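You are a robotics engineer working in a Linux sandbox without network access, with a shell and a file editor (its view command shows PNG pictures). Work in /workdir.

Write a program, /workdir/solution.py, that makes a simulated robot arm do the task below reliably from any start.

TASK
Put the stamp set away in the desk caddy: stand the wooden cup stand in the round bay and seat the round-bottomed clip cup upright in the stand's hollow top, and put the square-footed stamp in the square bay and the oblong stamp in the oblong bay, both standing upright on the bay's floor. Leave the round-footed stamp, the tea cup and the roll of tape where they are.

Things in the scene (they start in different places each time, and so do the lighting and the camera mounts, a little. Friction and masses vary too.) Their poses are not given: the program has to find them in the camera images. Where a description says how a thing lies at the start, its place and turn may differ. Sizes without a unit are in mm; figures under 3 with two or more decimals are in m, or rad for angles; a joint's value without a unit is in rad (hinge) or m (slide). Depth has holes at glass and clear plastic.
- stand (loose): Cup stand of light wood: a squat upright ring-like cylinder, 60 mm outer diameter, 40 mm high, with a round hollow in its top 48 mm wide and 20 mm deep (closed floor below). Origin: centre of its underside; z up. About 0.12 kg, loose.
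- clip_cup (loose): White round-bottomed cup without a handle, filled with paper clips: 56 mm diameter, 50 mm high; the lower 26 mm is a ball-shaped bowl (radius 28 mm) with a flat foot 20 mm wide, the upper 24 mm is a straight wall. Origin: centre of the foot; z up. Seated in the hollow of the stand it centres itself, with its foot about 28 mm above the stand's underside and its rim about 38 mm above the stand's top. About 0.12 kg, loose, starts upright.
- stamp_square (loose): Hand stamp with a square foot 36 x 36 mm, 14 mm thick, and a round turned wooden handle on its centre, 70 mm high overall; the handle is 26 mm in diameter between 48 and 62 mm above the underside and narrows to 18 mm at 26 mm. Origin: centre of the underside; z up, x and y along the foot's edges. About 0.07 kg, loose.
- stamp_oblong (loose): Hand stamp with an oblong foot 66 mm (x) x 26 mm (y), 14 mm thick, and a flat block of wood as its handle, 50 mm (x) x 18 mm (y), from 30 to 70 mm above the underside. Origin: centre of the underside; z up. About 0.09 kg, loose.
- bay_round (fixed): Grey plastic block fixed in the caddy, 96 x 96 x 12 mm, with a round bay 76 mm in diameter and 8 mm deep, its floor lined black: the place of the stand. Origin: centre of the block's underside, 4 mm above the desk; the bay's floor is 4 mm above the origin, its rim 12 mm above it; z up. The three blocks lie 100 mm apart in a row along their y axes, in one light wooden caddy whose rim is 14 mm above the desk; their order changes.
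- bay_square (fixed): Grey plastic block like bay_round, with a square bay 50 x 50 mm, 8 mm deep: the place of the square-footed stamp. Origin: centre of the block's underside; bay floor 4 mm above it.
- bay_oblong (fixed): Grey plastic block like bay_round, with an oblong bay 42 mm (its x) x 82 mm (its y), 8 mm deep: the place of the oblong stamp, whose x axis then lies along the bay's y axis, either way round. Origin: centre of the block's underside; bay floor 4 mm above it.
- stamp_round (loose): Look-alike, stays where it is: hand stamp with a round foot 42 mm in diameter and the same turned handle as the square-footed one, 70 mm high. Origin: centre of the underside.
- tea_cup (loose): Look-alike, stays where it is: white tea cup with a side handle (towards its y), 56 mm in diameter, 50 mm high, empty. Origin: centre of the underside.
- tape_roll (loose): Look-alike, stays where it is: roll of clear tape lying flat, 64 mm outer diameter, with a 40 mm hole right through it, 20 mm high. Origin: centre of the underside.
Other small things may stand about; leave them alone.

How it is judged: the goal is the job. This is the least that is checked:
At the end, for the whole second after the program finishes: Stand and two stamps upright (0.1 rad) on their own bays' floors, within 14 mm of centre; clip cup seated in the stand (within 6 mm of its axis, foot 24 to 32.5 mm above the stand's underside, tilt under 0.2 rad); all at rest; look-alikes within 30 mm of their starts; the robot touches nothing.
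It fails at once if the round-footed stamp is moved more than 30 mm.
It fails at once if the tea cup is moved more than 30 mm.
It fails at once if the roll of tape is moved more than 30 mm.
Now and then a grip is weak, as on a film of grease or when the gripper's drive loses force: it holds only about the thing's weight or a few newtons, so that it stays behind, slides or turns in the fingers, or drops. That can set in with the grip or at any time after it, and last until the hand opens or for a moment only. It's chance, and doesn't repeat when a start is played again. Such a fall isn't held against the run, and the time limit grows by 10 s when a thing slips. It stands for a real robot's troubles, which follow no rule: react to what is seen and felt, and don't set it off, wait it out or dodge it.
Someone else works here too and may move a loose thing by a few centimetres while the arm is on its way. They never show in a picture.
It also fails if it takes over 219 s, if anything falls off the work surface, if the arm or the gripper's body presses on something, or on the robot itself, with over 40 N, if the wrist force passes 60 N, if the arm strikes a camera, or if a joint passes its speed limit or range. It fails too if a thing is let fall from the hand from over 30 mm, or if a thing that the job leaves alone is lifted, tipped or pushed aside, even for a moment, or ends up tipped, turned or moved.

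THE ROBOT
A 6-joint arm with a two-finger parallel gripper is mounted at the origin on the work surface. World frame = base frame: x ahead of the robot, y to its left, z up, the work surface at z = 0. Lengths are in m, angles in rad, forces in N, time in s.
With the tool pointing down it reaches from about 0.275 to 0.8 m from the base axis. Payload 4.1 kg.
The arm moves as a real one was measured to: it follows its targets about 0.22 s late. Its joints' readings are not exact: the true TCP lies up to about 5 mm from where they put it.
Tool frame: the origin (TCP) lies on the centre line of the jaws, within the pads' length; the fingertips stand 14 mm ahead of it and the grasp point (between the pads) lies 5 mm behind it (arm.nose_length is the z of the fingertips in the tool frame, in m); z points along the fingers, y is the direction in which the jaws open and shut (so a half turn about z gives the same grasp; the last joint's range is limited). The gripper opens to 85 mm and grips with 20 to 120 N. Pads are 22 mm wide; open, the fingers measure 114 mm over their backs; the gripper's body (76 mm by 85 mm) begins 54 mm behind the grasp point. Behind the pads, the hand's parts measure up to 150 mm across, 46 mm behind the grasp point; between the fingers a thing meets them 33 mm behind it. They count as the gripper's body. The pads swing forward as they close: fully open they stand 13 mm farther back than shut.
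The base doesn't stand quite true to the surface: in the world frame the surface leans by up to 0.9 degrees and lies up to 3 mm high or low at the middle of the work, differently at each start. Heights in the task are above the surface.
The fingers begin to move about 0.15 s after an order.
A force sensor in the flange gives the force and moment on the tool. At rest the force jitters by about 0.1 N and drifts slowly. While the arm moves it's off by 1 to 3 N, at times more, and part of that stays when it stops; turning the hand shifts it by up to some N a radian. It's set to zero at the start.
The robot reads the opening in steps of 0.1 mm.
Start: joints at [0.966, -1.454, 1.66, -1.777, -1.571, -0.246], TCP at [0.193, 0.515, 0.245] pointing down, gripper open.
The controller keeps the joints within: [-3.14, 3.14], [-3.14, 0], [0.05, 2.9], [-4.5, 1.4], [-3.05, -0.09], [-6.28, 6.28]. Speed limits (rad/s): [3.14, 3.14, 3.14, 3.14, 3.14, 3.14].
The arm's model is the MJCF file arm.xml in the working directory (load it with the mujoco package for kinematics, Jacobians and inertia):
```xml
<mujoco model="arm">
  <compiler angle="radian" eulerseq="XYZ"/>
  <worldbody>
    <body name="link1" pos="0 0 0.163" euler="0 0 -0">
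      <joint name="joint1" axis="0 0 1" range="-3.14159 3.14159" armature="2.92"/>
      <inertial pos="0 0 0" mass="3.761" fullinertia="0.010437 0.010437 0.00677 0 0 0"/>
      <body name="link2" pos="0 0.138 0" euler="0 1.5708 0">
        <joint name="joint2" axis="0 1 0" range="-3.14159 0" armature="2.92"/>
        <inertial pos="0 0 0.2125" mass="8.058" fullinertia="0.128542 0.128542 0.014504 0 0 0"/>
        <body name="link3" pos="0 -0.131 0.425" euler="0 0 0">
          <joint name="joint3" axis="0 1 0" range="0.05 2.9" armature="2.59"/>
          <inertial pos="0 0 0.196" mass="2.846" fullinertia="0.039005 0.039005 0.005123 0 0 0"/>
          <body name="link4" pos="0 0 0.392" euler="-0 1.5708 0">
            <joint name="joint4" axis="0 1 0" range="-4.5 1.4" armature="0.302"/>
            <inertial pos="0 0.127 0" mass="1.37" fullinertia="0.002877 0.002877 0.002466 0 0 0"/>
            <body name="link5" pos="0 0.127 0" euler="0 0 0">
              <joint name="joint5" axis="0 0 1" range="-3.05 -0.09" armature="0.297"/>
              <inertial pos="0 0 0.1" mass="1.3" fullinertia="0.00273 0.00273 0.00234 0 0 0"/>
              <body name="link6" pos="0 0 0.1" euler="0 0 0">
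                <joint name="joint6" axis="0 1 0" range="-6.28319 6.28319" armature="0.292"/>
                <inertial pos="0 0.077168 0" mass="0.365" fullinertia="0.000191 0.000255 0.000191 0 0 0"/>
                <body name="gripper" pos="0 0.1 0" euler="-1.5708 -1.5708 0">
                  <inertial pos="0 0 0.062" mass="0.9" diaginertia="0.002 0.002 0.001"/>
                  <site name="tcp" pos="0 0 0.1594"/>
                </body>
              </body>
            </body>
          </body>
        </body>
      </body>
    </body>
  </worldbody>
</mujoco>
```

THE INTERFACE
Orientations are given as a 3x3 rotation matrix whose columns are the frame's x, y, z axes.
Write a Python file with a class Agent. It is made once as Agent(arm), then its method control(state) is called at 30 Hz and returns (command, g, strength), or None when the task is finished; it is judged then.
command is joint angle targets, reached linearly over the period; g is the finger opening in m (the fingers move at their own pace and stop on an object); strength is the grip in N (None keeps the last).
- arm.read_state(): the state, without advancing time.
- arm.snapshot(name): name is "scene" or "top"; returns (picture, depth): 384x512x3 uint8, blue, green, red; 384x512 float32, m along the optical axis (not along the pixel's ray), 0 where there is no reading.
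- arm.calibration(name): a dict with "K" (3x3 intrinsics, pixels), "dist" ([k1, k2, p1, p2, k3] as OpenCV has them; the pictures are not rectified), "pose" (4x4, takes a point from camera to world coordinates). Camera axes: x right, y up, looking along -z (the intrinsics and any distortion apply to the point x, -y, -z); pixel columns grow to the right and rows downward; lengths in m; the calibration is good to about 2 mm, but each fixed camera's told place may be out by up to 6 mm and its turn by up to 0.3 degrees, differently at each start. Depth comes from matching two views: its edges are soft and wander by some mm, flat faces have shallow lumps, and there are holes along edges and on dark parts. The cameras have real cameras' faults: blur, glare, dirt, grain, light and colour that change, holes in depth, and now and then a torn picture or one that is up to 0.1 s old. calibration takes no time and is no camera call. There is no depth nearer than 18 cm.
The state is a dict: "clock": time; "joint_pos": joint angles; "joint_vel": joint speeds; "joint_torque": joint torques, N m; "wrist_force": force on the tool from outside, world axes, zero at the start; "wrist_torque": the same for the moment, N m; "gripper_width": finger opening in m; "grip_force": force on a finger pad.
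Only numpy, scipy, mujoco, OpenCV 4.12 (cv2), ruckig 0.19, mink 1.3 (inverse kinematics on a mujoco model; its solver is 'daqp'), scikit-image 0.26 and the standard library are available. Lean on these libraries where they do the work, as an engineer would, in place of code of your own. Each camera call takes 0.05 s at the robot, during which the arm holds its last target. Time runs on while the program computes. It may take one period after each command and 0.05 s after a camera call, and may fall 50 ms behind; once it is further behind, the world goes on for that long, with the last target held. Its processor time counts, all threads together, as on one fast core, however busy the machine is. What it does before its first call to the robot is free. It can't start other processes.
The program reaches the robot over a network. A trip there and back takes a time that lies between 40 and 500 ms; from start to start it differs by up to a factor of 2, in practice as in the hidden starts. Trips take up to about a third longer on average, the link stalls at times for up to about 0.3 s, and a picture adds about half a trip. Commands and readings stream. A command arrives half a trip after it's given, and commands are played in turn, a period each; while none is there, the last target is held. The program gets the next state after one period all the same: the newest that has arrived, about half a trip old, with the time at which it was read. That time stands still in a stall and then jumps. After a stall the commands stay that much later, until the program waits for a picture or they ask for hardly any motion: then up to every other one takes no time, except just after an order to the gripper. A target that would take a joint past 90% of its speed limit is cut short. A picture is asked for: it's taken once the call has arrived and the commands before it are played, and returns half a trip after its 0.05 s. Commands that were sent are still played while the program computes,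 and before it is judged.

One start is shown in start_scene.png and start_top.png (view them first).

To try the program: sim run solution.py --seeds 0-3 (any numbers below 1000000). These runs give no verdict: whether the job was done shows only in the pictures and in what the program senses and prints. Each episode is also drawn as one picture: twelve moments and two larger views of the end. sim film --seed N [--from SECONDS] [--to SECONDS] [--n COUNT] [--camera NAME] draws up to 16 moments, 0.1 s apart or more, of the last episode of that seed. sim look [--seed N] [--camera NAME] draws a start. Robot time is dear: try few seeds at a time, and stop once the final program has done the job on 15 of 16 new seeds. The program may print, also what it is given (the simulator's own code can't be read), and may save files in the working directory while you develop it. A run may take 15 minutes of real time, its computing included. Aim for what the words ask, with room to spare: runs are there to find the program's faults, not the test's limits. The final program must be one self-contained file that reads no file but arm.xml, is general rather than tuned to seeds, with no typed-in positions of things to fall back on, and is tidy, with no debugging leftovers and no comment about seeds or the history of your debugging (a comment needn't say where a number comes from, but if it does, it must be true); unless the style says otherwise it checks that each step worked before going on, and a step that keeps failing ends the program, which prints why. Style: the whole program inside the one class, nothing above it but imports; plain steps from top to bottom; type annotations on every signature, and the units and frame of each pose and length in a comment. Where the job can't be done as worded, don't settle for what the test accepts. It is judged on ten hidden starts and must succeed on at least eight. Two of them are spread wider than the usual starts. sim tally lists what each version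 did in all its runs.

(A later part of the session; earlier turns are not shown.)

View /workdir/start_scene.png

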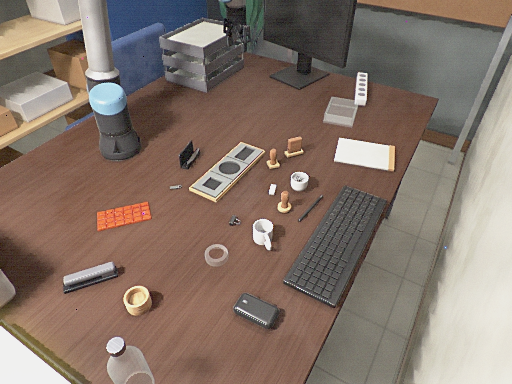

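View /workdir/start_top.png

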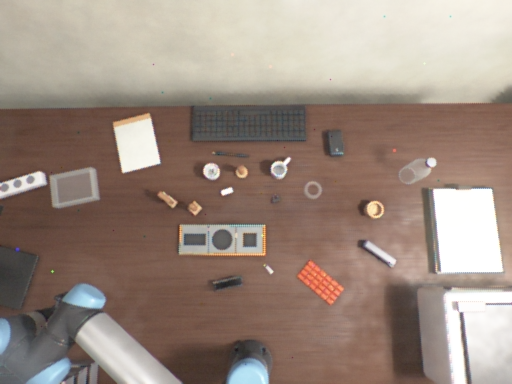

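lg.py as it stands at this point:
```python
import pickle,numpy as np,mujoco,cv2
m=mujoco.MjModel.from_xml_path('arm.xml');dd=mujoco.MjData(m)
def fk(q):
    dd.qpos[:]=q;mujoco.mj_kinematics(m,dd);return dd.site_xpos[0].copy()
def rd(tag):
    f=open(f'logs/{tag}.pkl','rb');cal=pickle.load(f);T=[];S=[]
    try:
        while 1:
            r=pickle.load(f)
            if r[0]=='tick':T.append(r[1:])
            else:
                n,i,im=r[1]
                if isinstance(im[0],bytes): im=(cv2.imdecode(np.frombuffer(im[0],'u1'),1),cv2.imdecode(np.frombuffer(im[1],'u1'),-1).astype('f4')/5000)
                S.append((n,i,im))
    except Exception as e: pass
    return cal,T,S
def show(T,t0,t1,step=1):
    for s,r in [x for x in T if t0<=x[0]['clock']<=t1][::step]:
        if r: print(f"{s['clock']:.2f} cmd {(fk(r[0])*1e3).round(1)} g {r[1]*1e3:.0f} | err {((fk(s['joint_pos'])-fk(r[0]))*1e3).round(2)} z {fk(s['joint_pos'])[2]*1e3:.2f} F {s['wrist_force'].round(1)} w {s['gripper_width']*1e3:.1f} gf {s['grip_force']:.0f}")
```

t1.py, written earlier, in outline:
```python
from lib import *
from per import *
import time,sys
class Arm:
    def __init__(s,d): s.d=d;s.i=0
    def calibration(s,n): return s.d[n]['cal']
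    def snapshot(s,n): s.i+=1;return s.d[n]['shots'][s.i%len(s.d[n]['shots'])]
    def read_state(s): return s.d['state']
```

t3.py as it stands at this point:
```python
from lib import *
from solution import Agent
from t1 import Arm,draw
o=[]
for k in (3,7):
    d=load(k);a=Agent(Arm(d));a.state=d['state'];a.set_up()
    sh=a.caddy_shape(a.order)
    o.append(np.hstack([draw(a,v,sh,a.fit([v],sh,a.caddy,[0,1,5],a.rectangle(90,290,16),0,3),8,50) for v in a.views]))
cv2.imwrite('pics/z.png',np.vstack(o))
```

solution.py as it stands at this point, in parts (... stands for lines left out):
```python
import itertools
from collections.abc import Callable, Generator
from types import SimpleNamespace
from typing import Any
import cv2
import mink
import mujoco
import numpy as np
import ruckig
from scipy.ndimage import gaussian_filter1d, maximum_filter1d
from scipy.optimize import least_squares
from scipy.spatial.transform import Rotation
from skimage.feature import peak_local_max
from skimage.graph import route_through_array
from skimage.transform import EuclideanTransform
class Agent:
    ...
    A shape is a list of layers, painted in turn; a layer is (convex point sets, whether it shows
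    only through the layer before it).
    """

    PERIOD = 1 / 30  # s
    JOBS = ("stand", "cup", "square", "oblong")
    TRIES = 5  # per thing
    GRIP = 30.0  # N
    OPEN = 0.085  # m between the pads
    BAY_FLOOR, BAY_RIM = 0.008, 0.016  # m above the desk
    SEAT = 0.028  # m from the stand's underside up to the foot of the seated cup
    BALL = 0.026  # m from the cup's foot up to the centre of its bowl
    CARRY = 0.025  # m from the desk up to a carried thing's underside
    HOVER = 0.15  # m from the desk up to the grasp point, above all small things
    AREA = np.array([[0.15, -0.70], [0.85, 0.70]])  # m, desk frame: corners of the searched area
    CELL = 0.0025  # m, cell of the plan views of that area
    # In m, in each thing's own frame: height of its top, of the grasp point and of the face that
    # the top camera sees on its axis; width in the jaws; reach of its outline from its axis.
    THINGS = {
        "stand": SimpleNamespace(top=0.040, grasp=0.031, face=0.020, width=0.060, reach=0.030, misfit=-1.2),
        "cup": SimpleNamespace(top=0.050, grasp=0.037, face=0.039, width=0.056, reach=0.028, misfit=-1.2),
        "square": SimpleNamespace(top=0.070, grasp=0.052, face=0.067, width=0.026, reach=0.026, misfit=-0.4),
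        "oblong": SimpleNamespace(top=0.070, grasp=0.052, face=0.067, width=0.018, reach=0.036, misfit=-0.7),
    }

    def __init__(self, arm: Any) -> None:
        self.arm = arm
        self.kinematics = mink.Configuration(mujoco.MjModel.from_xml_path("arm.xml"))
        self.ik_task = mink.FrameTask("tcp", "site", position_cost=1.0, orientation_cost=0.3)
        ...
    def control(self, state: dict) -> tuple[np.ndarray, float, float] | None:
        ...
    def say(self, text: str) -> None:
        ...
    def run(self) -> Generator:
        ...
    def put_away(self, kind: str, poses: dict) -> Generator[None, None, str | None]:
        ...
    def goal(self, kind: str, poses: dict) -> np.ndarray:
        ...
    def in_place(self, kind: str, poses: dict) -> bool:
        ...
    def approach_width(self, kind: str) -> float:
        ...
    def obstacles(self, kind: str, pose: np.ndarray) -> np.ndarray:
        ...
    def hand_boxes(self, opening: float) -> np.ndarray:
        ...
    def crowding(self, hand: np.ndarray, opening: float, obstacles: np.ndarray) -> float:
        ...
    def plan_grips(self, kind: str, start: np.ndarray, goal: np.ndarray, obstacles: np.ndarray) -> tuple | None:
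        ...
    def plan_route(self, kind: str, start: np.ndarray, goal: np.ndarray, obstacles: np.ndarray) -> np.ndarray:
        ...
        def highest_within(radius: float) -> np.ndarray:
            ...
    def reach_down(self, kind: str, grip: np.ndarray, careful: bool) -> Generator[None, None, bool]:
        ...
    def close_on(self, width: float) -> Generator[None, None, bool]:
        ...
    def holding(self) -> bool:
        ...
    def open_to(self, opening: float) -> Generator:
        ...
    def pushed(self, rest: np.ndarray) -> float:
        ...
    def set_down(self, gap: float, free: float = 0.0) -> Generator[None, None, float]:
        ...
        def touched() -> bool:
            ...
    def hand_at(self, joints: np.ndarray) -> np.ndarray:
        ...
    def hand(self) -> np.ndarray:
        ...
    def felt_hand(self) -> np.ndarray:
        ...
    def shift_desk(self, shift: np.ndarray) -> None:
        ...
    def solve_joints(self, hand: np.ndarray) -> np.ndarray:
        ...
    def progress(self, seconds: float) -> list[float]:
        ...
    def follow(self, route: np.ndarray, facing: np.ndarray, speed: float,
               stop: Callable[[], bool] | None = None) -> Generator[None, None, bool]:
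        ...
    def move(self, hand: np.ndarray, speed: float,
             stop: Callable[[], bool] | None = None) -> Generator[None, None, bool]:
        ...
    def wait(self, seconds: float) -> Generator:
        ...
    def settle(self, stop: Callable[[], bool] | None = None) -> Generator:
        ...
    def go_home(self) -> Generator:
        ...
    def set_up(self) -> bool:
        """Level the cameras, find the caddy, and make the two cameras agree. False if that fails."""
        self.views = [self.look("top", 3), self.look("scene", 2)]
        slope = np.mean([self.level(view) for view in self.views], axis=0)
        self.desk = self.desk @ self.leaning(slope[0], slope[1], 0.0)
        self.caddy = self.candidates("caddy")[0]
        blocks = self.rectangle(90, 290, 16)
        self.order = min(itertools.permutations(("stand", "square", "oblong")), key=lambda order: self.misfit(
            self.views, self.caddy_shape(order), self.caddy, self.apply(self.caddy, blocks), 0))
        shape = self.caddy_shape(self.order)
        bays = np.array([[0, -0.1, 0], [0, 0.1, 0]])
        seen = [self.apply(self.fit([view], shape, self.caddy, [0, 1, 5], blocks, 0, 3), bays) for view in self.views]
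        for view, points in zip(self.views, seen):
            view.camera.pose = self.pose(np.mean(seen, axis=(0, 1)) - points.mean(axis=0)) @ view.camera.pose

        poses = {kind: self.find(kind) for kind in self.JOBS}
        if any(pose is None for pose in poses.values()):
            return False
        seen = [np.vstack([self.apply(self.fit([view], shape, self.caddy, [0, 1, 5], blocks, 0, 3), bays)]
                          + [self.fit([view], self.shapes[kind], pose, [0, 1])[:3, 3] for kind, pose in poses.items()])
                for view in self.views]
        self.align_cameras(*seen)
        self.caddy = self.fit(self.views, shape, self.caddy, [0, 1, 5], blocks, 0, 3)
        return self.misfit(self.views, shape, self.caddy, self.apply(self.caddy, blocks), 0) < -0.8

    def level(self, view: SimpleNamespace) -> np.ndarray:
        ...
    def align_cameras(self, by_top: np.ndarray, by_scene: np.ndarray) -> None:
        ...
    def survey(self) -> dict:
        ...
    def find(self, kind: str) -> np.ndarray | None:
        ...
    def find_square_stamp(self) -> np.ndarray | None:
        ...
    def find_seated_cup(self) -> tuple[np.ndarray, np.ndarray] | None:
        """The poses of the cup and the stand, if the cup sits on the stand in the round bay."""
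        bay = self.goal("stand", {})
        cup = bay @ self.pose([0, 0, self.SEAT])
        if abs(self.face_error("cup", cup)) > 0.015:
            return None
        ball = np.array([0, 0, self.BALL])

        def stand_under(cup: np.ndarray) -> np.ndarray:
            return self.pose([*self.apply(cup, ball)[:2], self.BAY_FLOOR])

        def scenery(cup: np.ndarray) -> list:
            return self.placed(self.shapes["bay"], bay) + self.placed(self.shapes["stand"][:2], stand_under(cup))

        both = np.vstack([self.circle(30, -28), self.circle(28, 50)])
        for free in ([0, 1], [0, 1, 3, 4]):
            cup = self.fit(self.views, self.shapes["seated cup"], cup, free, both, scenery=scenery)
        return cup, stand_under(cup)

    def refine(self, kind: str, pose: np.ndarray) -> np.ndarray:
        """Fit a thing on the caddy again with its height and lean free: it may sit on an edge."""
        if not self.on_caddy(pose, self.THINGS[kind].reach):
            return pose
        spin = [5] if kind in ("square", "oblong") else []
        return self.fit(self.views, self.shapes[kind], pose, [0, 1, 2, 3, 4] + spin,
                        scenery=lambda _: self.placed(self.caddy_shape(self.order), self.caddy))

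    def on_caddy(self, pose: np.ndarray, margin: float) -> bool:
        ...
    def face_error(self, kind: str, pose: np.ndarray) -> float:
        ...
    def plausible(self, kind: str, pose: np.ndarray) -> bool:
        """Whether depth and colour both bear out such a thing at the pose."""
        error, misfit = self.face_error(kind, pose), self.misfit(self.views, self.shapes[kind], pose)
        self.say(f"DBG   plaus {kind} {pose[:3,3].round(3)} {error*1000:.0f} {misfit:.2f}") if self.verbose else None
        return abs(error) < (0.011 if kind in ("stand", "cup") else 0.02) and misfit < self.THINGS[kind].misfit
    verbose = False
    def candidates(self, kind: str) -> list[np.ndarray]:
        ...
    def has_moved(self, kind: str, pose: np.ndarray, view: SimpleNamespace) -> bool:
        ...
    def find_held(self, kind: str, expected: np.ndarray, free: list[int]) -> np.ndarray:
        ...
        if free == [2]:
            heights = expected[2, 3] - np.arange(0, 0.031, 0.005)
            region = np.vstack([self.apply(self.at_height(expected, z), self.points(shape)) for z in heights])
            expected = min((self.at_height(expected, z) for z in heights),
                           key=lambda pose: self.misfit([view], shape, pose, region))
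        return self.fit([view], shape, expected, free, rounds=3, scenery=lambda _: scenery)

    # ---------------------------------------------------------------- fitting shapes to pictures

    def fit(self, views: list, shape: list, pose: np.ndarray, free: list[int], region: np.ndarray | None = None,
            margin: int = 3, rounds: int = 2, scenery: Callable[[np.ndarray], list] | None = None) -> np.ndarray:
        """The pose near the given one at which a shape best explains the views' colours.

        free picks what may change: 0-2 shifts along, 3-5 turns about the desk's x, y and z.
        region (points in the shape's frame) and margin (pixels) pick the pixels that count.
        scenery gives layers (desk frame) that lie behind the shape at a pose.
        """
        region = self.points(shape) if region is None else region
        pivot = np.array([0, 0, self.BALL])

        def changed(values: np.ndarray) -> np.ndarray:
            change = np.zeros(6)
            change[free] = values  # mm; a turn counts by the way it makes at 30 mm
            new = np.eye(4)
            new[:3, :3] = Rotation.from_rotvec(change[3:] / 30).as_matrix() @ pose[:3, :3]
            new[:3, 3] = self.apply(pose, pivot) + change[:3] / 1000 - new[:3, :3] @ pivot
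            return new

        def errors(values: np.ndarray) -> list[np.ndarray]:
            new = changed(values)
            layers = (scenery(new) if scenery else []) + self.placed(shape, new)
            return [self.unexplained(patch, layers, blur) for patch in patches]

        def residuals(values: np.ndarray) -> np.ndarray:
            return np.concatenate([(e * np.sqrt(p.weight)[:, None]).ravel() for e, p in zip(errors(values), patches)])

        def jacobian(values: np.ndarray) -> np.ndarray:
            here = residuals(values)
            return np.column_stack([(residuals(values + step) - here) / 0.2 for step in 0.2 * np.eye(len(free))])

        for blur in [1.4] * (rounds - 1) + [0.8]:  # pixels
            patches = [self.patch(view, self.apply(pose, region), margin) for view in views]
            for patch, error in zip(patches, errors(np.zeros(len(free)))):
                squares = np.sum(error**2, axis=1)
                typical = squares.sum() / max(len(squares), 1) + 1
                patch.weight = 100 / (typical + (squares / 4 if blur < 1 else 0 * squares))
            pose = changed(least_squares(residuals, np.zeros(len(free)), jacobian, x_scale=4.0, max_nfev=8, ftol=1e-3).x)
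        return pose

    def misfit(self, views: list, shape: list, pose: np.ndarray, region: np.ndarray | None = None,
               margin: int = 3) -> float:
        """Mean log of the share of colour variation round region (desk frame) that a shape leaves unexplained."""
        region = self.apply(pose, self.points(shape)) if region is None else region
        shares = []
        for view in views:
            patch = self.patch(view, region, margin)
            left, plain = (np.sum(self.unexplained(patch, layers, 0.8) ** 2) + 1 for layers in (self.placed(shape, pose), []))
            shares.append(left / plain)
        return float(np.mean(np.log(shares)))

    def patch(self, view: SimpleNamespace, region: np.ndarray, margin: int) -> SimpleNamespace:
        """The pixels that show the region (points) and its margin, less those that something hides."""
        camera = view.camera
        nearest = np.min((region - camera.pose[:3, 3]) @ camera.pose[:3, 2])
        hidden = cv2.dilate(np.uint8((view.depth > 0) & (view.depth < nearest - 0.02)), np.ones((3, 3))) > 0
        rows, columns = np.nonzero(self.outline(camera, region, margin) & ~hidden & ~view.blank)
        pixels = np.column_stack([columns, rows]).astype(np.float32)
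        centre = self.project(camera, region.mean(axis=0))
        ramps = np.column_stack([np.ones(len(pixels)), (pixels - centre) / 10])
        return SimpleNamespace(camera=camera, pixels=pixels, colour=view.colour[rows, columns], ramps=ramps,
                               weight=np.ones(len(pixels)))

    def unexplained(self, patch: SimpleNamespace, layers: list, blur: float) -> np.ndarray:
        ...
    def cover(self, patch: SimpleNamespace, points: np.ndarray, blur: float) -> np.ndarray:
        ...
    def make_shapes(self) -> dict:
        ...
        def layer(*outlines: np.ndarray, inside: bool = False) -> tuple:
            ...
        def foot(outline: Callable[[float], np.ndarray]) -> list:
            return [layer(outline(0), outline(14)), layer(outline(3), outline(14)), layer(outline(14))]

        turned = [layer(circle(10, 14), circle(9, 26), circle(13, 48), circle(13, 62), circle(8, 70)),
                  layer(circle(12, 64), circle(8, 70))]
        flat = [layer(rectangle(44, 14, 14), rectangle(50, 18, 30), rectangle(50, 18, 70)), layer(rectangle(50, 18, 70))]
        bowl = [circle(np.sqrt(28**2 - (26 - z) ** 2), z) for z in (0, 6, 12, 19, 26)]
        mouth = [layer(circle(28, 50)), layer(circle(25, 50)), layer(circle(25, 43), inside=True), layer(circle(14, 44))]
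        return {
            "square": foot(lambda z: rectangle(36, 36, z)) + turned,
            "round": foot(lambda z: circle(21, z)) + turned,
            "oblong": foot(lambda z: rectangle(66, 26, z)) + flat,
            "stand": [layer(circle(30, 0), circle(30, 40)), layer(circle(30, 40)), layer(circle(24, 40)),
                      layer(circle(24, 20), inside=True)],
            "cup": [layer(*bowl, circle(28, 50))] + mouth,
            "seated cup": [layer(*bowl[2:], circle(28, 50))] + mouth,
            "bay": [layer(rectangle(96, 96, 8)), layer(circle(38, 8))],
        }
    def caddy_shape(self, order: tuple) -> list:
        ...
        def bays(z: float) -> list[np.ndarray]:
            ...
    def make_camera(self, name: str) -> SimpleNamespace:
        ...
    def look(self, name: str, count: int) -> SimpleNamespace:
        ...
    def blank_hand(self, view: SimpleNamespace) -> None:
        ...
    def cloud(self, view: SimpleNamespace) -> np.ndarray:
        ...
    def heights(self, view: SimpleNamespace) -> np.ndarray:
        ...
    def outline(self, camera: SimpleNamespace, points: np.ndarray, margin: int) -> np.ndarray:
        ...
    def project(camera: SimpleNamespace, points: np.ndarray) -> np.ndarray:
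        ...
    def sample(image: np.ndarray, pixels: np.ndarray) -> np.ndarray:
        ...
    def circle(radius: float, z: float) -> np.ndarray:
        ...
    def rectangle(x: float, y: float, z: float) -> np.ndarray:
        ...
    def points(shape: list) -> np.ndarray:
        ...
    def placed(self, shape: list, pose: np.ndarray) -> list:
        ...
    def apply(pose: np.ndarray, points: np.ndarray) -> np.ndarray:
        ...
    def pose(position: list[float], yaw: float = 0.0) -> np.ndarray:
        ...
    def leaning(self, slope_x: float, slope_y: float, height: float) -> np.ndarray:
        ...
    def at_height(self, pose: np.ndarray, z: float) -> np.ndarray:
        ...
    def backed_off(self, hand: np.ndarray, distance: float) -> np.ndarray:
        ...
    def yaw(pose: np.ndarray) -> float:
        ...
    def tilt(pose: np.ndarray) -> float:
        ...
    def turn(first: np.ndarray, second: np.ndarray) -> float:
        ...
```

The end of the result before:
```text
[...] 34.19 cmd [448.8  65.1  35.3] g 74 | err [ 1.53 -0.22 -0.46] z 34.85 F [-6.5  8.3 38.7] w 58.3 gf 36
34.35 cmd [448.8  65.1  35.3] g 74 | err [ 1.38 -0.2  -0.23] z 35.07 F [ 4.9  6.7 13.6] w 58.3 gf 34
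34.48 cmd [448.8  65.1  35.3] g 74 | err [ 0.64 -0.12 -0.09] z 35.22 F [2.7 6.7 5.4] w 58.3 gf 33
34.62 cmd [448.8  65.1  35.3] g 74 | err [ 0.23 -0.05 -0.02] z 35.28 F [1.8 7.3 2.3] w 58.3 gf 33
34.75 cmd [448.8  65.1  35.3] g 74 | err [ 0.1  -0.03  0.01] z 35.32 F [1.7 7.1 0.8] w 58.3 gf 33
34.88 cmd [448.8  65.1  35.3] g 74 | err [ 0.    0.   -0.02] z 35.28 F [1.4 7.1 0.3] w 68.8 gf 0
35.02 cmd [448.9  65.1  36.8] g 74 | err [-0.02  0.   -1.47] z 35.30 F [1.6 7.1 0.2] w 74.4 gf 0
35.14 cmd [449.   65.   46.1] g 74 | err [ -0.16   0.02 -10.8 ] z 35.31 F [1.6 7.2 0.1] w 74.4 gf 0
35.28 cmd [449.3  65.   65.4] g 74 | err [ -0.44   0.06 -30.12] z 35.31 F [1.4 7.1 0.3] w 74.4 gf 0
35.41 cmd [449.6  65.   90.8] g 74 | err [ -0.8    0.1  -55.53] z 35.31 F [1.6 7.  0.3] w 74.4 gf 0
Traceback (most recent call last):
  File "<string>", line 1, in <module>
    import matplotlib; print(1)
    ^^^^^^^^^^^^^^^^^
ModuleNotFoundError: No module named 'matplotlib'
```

```bash
cd /workdir; cp solution.py v1.py; cat > rp.py <<'E'
from lg import *
from v1 import Agent
from t1 import draw
import copy,io,contextlib
class Arm:
    nose_length=.014
    def __init__(s,c,S): s.c=c;s.S=list(S)
    def calibration(s,n): return s.c[n]
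    def snapshot(s,n):
        r=s.S.pop(0);assert r[0]==n;return r[2]
    def read_state(s): return s.st
cases=[];surv=[]
class A(Agent):
    def look(s,n,c): s.lv=super().look(n,c);return s.lv
    def find_held(s,k,e,f):
        r=super().find_held(k,e,f);cases.append(dict(kind=k,exp=e,free=f,res=r,view=copy.deepcopy(s.lv),hand=s.hand(),w=s.state['gripper_width'],caddy=s.caddy,order=s.order));return r
    def survey(s):
        surv.append(copy.deepcopy(dict(views=s.views,caddy=s.caddy,order=s.order,round_stamp=s.round_stamp)));return super().survey()
for tag in(19620409,19620466):
    c,T,S=rd(tag);arm=Arm(c,S);a=A(arm)
    try:
      with contextlib.redirect_stdout(io.StringIO()):
        for s,r in T: arm.st=s;a.control(s)
    except Exception as e: print(repr(e))
pickle.dump((cases,surv),open('cases.pkl','wb'))
o=[]
for c in cases:
    v=c['view'];im=draw(a,v,a.shapes[c['kind']][:3],c['res'],5,25)
    v2=copy.copy(v);v2.colour=v.colour+v.blank[...,None]*np.float32([0,0,50])
    o.append(np.vstack([draw(a,v2,[],c['res'],5,25),im]));print(c['kind'],c['free'],((c['res']-c['exp'])[:3,3]*1e3).round(1))
o+=[o[0]*0]*(-len(o)%7)
cv2.imwrite('pics/z.png',np.vstack([np.hstack(o[i:i+7]) for i in range(0,len(o),7)]))
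E
python rp.py
```

View /workdir/pics/z.png

```text
stand [0, 1] [ 6.8 -6.5  0. ]
stand [2] [0. 0. 7.]
stand [0, 1] [-7.2  8.6  0. ]
square [2] [ 0.   0.  -2.8]
square [0, 1, 5] [2.6 1.6 0. ]
oblong [2] [0.  0.  4.8]
oblong [0, 1, 5] [-3.2  5.2  0. ]
oblong [2] [  0.    0.  -30.2]
stand [0, 1] [-1.3 -0.6  0. ]
stand [2] [ 0.   0.  -0.5]
stand [0, 1] [-4.2  1.9 -0. ]
square [2] [ 0.   0.  -2.9]
square [0, 1, 5] [-1.3 -4.8  0. ]
oblong [2] [ 0.   0.  -2.4]
oblong [0, 1, 5] [-2.6 -2.6  0. ]
```

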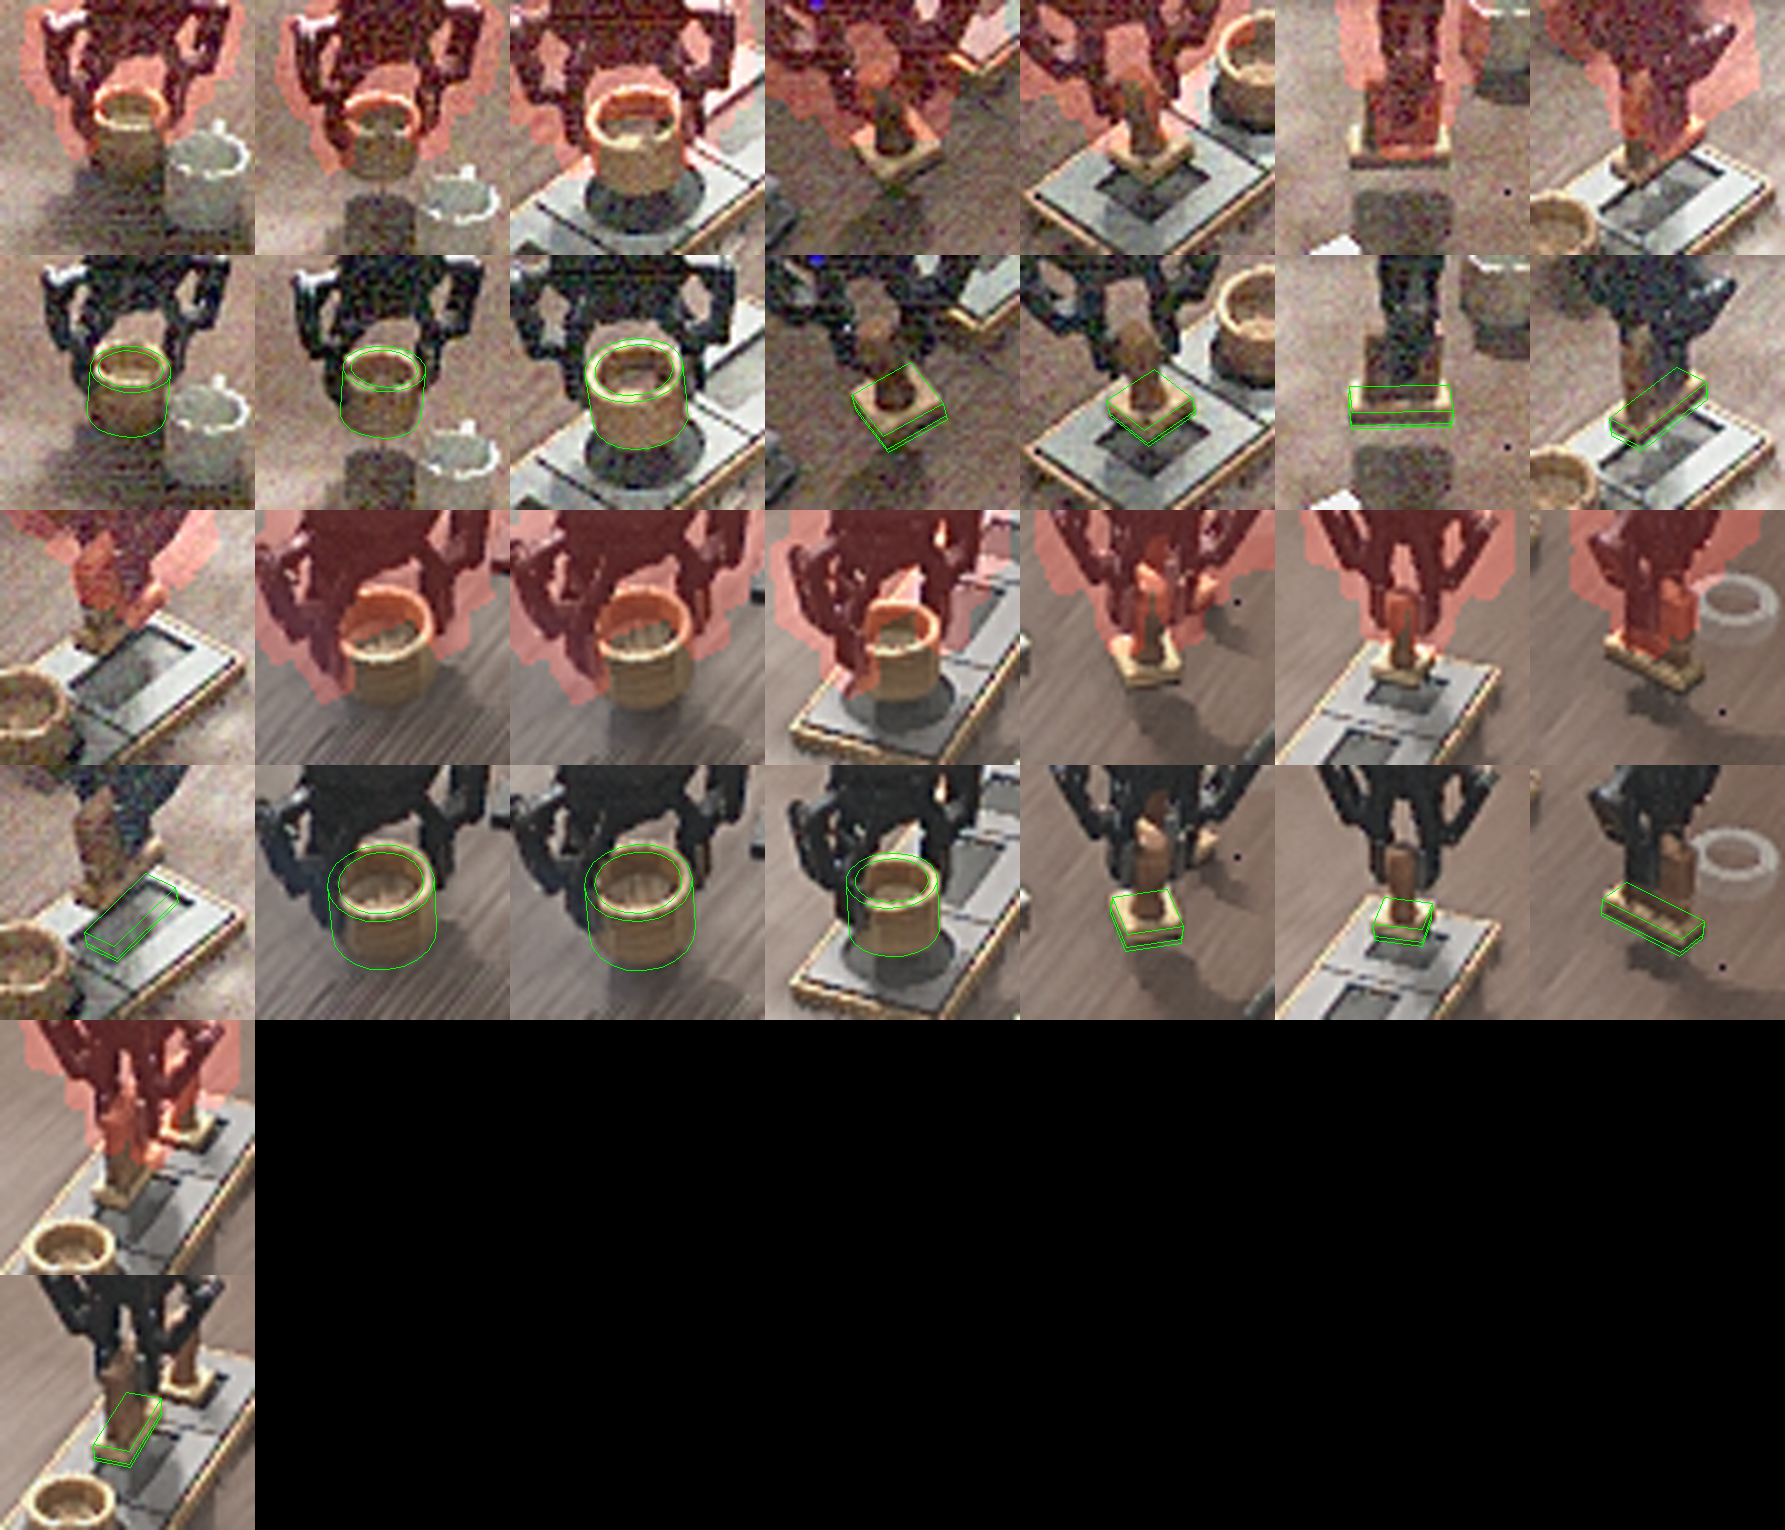

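```bash
cd /workdir; python - <<'E'
s=open('solution.py').read()
def rep(a,b,n=1):
    global s
    assert s.count(a)>=1,a
    s=s.replace(a,b)
def between(a,b,new):
    global s
    i=s.index(a);j=s.index(b,i);s=s[:i]+new+s[j:]
rep("""            turn = change""","""            turn = change""") if 0 else None
rep("top=0.070, grasp=0.052","top=0.070, grasp=0.058")
rep("CARRY = 0.025","CARRY = 0.028")
rep("    GRIP = 30.0  # N\n","    GRIP = 30.0  # N\n    LEAD = 0.0012  # m that the target may run ahead of the readings while feeling for contact\n")
# scenery
rep("""            layers = (scenery(new) if scenery else []) + self.placed(shape, new)
""","""            layers = backdrop + (under(new) if under else []) + self.placed(shape, new)
""")
rep("scenery: Callable[[np.ndarray], list] | None = None","under: Callable[[np.ndarray], list] | None = None")
rep("        scenery gives layers (desk frame) that lie behind the shape at a pose.","        under gives the layers (desk frame) of what carries the shape at a pose.")
rep("""        pivot = np.array([0, 0, self.BALL])
""","""        pivot, backdrop = np.array([0, 0, self.BALL]), self.backdrop(pose)
""")
rep("""            left, plain = (np.sum(self.unexplained(patch, layers, 0.8) ** 2) + 1 for layers in (self.placed(shape, pose), []))
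""","""            left, plain = (np.sum(self.unexplained(patch, backdrop + layers, 0.8) ** 2) + 1
                           for layers in (self.placed(shape, pose), []))
""")
rep("        shares = []\n","        shares, backdrop = [], self.backdrop(pose)\n")
rep("    def patch(self","""    def backdrop(self, pose: np.ndarray) -> list:
        \"\"\"The caddy's layers (desk frame), if they show behind a thing at the pose.\"\"\"
        return self.caddy_layers if self.caddy_layers and self.on_caddy(pose, 0.04) else []

    def patch(self""")
rep("""        self.views = [self.look("top", 3), self.look("scene", 2)]
""","""        self.views = [self.look("top", 3), self.look("scene", 2)]
        self.caddy_layers = []
""")
rep("""        return self.misfit(self.views, shape, self.caddy, self.apply(self.caddy, blocks), 0) < -0.8
""","""        clear = self.misfit(self.views, shape, self.caddy, self.apply(self.caddy, blocks), 0) < -0.8
        self.caddy_layers = self.placed([([self.rectangle(108, 308, 14)], False)] + shape, self.caddy)
        return clear
""")
between("        def scenery(cup","        return cup, stand_under","""        both = np.vstack([self.circle(30, -28), self.circle(28, 50)])
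        for free in ([0, 1], [0, 1, 3, 4]):
            cup = self.fit(self.views, self.shapes["seated cup"], cup, free, both,
                           under=lambda cup: self.placed(self.shapes["stand"][:2], stand_under(cup)))
""")
rep("""            "bay": [layer(rectangle(96, 96, 8)), layer(circle(38, 8))],
""","")
rep(""" + spin,
                        scenery=lambda _: self.placed(self.caddy_shape(self.order), self.caddy))""",""" + spin)""")
rep("""        return abs(error) < (0.011 if kind in ("stand", "cup") else 0.02) and misfit < self.THINGS[kind].misfit
""","""        limit = self.THINGS[kind].misfit * (0.4 if self.backdrop(pose) else 1)
        return abs(error) < (0.011 if kind in ("stand", "cup") else 0.02) and misfit < limit
""")
# hand as layers
between("    def find_held","    # ---------------------------------------------------------------- fitting",'''    def sag(self, kind: str, expected: np.ndarray) -> float:
        """How far below the expected pose a new scene view shows the thing in the hand."""
        view = self.look("scene", 1)
        self.blank_hand(view, expected, kind)
        shape = self.shapes[kind]
        poses = [self.at_height(expected, z) for z in np.arange(expected[2, 3] + 0.004, -0.002, -0.004)]
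        region = np.vstack([self.apply(pose, self.points(shape)) for pose in (poses[0], poses[-1])])
        best = min(poses, key=lambda pose: self.misfit([view], shape, pose, region))
        return float(expected[2, 3] - self.fit([view], shape, best, [2])[2, 3])

''')
open('solution.py','w').write(s)
E
cat > t4.py <<'E'
from lg import *
from solution import Agent
from t1 import draw
import copy,itertools,time
cases,surv=pickle.load(open('cases.pkl','rb'))
c,T,S=rd(19620466)
class Arm:
    nose_length=.014
    def calibration(s,n): return c[n]
a=Agent(Arm());a.state={'clock':0};a.released=None
def use(d):
    a.caddy=d['caddy'];a.order=d['order'];a.caddy_layers=a.placed([([a.rectangle(108,308,14)],False)]+a.caddy_shape(a.order),a.caddy)
a.verbose=True
o=[]
for i in (1,6,7,8,-1):
    d=surv[i];use(d);a.views=d['views'];a.round_stamp=d['round_stamp'];print('==',i);t=time.time()
    P=a.survey();print(time.time()-t)
    [a.in_place(k,P) for k in P]
    o.append(np.hstack([draw(a,v,sum((a.placed(a.shapes[k],p) for k,p in P.items() if p is not None),[]) and [(([a.apply(np.linalg.inv(a.caddy),x) for x in ps]),0) for k,p in P.items() if p is not None for ps,_ in a.placed(a.shapes[k],p)],a.caddy,4,55) for v in a.views]))
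o.append(o[0]*0)
cv2.imwrite('pics/z.png',np.hstack([np.vstack(o[:3]),np.vstack(o[3:])]))
E
python t4.py
```

View /workdir/pics/z.png

```text
== 1
  0.0 s  DBG   plaus square [ 0.457 -0.31   0.   ] -7 -1.13
  0.0 s  DBG   plaus square [0.69  0.013 0.   ] -5 -1.45
  0.0 s  DBG   plaus square [ 0.405 -0.378  0.   ] -27 -0.98
  0.0 s  DBG roundness [-0.84, 0.38]
  0.0 s  DBG   plaus oblong [0.62 0.14 0.  ] -1 -1.81
  0.0 s  DBG   plaus oblong [ 0.62  0.14 -0.  ] -1 -1.81
  0.0 s  DBG   plaus oblong [0.62 0.14 0.  ] -1 -1.81
  0.0 s  DBG   plaus oblong [0.672 0.019 0.   ] -38 -0.58
  0.0 s  DBG   plaus oblong [0.674 0.014 0.   ] -20 -0.61
  0.0 s  DBG   plaus oblong [0.676 0.011 0.   ] -17 -0.63
  0.0 s  DBG   plaus cup [ 0.557 -0.173  0.   ] 2 -1.99
  0.0 s  DBG   plaus cup [ 0.417 -0.07   0.008] -17 -0.94
  0.0 s  DBG   plaus cup [ 0.813 -0.338  0.   ] -8 -0.71
  0.0 s  DBG   plaus stand [ 0.417 -0.069  0.008] 4 -1.07
  0.0 s  DBG   plaus stand [ 0.821 -0.334  0.   ] 10 -0.74
  0.0 s  DBG   plaus stand [0.764 0.425 0.   ] -10 -0.28
1.139655590057373
  0.0 s  DBG square err [-71.5 127.5  -8. ] tilt 0.000 yaw -102.5
  0.0 s  DBG oblong err [-141.   165.9   -8. ] tilt 0.000 yaw 130.0
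  0.0 s  DBG cup err [ 140.9 -105.4  -36. ] tilt 0.000 yaw 0.0
  0.0 s  DBG stand err [ 5.5 -5.4  5.6] tilt 0.118 yaw -171.3
== 6
  0.0 s  DBG   plaus square [0.69  0.013 0.   ] -8 -1.45
  0.0 s  DBG   plaus square [ 0.407 -0.172  0.008] 2 -0.85
  0.0 s  DBG   plaus square [ 0.404 -0.453  0.   ] -31 -0.85
  0.0 s  DBG roundness [-0.15, 0.39]
  0.0 s  DBG   plaus oblong [0.62 0.14 0.  ] -4 -1.83
  0.0 s  DBG   plaus oblong [0.62 0.14 0.  ] -4 -1.84
  0.0 s  DBG   plaus oblong [0.62 0.14 0.  ] -4 -1.84
  0.0 s  DBG   plaus oblong [0.672 0.019 0.   ] -32 -0.59
  0.0 s  DBG   plaus oblong [0.674 0.014 0.   ] -15 -0.61
  0.0 s  DBG   plaus oblong [0.675 0.013 0.   ] -14 -0.62
  0.0 s  DBG   plaus cup [ 0.557 -0.173  0.   ] -1 -2.01
  0.0 s  DBG   plaus cup [ 0.416 -0.07   0.008] -15 -0.96
  0.0 s  DBG   plaus cup [ 0.813 -0.332  0.   ] -7 -0.73
  0.0 s  DBG   plaus stand [ 0.417 -0.069  0.008] 4 -1.07
  0.0 s  DBG   plaus stand [0.719 0.404 0.   ] -11 -0.52
  0.0 s  DBG   plaus stand [0.83  0.483 0.   ] -8 -0.60
1.2883284091949463
  0.0 s  DBG square err [-0.6 -4.6 -1.1] tilt 0.071 yaw -91.9
  0.0 s  DBG oblong err [-140.9  166.    -8. ] tilt 0.000 yaw 130.0
  0.0 s  DBG cup err [ 141.5 -105.2  -36. ] tilt 0.000 yaw 0.0
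  0.0 s  DBG stand err [ 5.9 -5.1  5.4] tilt 0.119 yaw -171.3
== 7
  0.0 s  DBG   plaus square [0.69  0.013 0.   ] -6 -1.53
  0.0 s  DBG   plaus square [ 0.407 -0.171  0.008] 3 -0.89
  0.0 s  DBG   plaus square [ 0.405 -0.452  0.   ] -34 -0.83
  0.0 s  DBG roundness [-0.25, 0.41]
  0.0 s  DBG   plaus oblong [0.427 0.033 0.008] 2 -1.13
  0.0 s  DBG   plaus oblong [0.427 0.033 0.008] 2 -1.13
  0.0 s  DBG   plaus oblong [0.427 0.033 0.008] 2 -1.13
  0.0 s  DBG   plaus oblong [ 0.405 -0.17   0.008] 3 -0.15
  0.0 s  DBG   plaus oblong [ 0.406 -0.171  0.008] 3 -0.12
  0.0 s  DBG   plaus oblong [ 0.403 -0.174  0.008] -2 -0.18
  0.0 s  DBG   plaus oblong [0.672 0.018 0.   ] -37 -0.62
  0.0 s  DBG   plaus oblong [ 0.675  0.012 -0.   ] -12 -0.66
  0.0 s  DBG   plaus oblong [0.676 0.009 0.   ] -8 -0.67
  0.0 s  DBG   plaus cup [ 0.557 -0.173  0.   ] -2 -1.99
  0.0 s  DBG   plaus cup [ 0.813 -0.336  0.   ] -6 -0.74
  0.0 s  DBG   plaus cup [ 0.417 -0.07   0.008] -17 -0.94
  0.0 s  DBG   plaus stand [ 0.417 -0.069  0.008] 3 -1.03
  0.0 s  DBG   plaus stand [0.769 0.396 0.   ] -12 -0.26
  0.0 s  DBG   plaus stand [0.612 0.321 0.   ] -14 -0.80
1.8060729503631592
  0.0 s  DBG square err [-0.7 -4.1 -1. ] tilt 0.057 yaw -92.6
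  0.0 s  DBG oblong err [-7.9 -5.9 -0.4] tilt 0.097 yaw -175.0
  0.0 s  DBG cup err [ 140.2 -106.6  -36. ] tilt 0.000 yaw 0.0
  0.0 s  DBG stand err [ 4.9 -6.7  5.6] tilt 0.125 yaw -171.4
== 8
  0.0 s  DBG   plaus square [0.66  0.078 0.   ] -7 -0.90
  0.0 s  DBG   plaus square [ 0.65  -0.112  0.   ] -1 -1.50
  0.0 s  DBG   plaus square [ 0.349 -0.468  0.   ] -30 -0.80
  0.0 s  DBG roundness [-0.71, 0.89]
  0.0 s  DBG   plaus oblong [0.623 0.188 0.   ] -5 -1.87
  0.0 s  DBG   plaus oblong [0.623 0.188 0.   ] -5 -1.87
  0.0 s  DBG   plaus oblong [0.623 0.188 0.   ] -5 -1.87
  0.0 s  DBG   plaus oblong [ 0.661 -0.121  0.   ] -41 -0.66
  0.0 s  DBG   plaus oblong [ 0.652 -0.108  0.   ] -9 -0.54
  0.0 s  DBG   plaus oblong [ 0.644 -0.11   0.   ] -3 -0.50
  0.0 s  DBG   plaus cup [0.501 0.478 0.   ] -1 -2.04
  0.0 s  DBG   plaus cup [ 0.556 -0.154  0.   ] -17 -1.87
  0.0 s  DBG   plaus stand [ 0.559 -0.156  0.   ] 2 -2.67
  0.0 s  DBG   plaus stand [ 0.819 -0.336  0.   ] 8 -0.56
  0.0 s  DBG   plaus stand [ 0.819 -0.191  0.   ] 0 -0.47
0.9091184139251709
  0.0 s  DBG square err [ 213.3 -214.3   -8. ] tilt 0.000 yaw 33.9
  0.0 s  DBG oblong err [  -0.9 -190.7   -8. ] tilt 0.000 yaw -109.1
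  0.0 s  DBG cup err [-57.9 633.7 -36. ] tilt 0.000 yaw 0.0
  0.0 s  DBG stand err [  81.8 -233.4   -8. ] tilt 0.000 yaw -7.6
== -1
  0.0 s  DBG   plaus square [ 0.65  -0.112  0.   ] -5 -1.52
  0.0 s  DBG   plaus square [0.42  0.26  0.008] -3 -1.04
  0.0 s  DBG   plaus square [ 0.498 -0.384  0.   ] -37 -0.37
  0.0 s  DBG roundness [-0.32, 0.87]
  0.0 s  DBG   plaus oblong [0.623 0.188 0.   ] -12 -1.89
  0.0 s  DBG   plaus oblong [0.623 0.188 0.   ] -12 -1.89
  0.0 s  DBG   plaus oblong [0.623 0.188 0.   ] -12 -1.89
  0.0 s  DBG   plaus oblong [ 0.645 -0.115  0.   ] -6 -0.63
  0.0 s  DBG   plaus oblong [ 0.632 -0.106  0.   ] -39 -0.60
  0.0 s  DBG   plaus oblong [ 0.631 -0.108  0.   ] -39 -0.62
  0.0 s  DBG   plaus cup [0.501 0.478 0.   ] -2 -2.04
  0.0 s  DBG   plaus cup [ 0.807 -0.33   0.   ] -12 -0.59
  0.0 s  DBG   plaus stand [0.444 0.067 0.008] -1 -1.60
  0.0 s  DBG   plaus stand [ 0.819 -0.191  0.   ] 2 -0.47
  0.0 s  DBG   plaus stand [ 0.82  -0.023  0.   ] 2 -0.15
1.2187714576721191
  0.0 s  DBG square err [-1.8 -3.8  1.3] tilt 0.042 yaw 2.7
  0.0 s  DBG oblong err [  -0.9 -190.7   -8. ] tilt 0.000 yaw -109.2
  0.0 s  DBG cup err [ 55.8 412.5 -36. ] tilt 0.000 yaw 0.0
  0.0 s  DBG stand err [-1.6  0.8  0.7] tilt 0.039 yaw -7.6
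```

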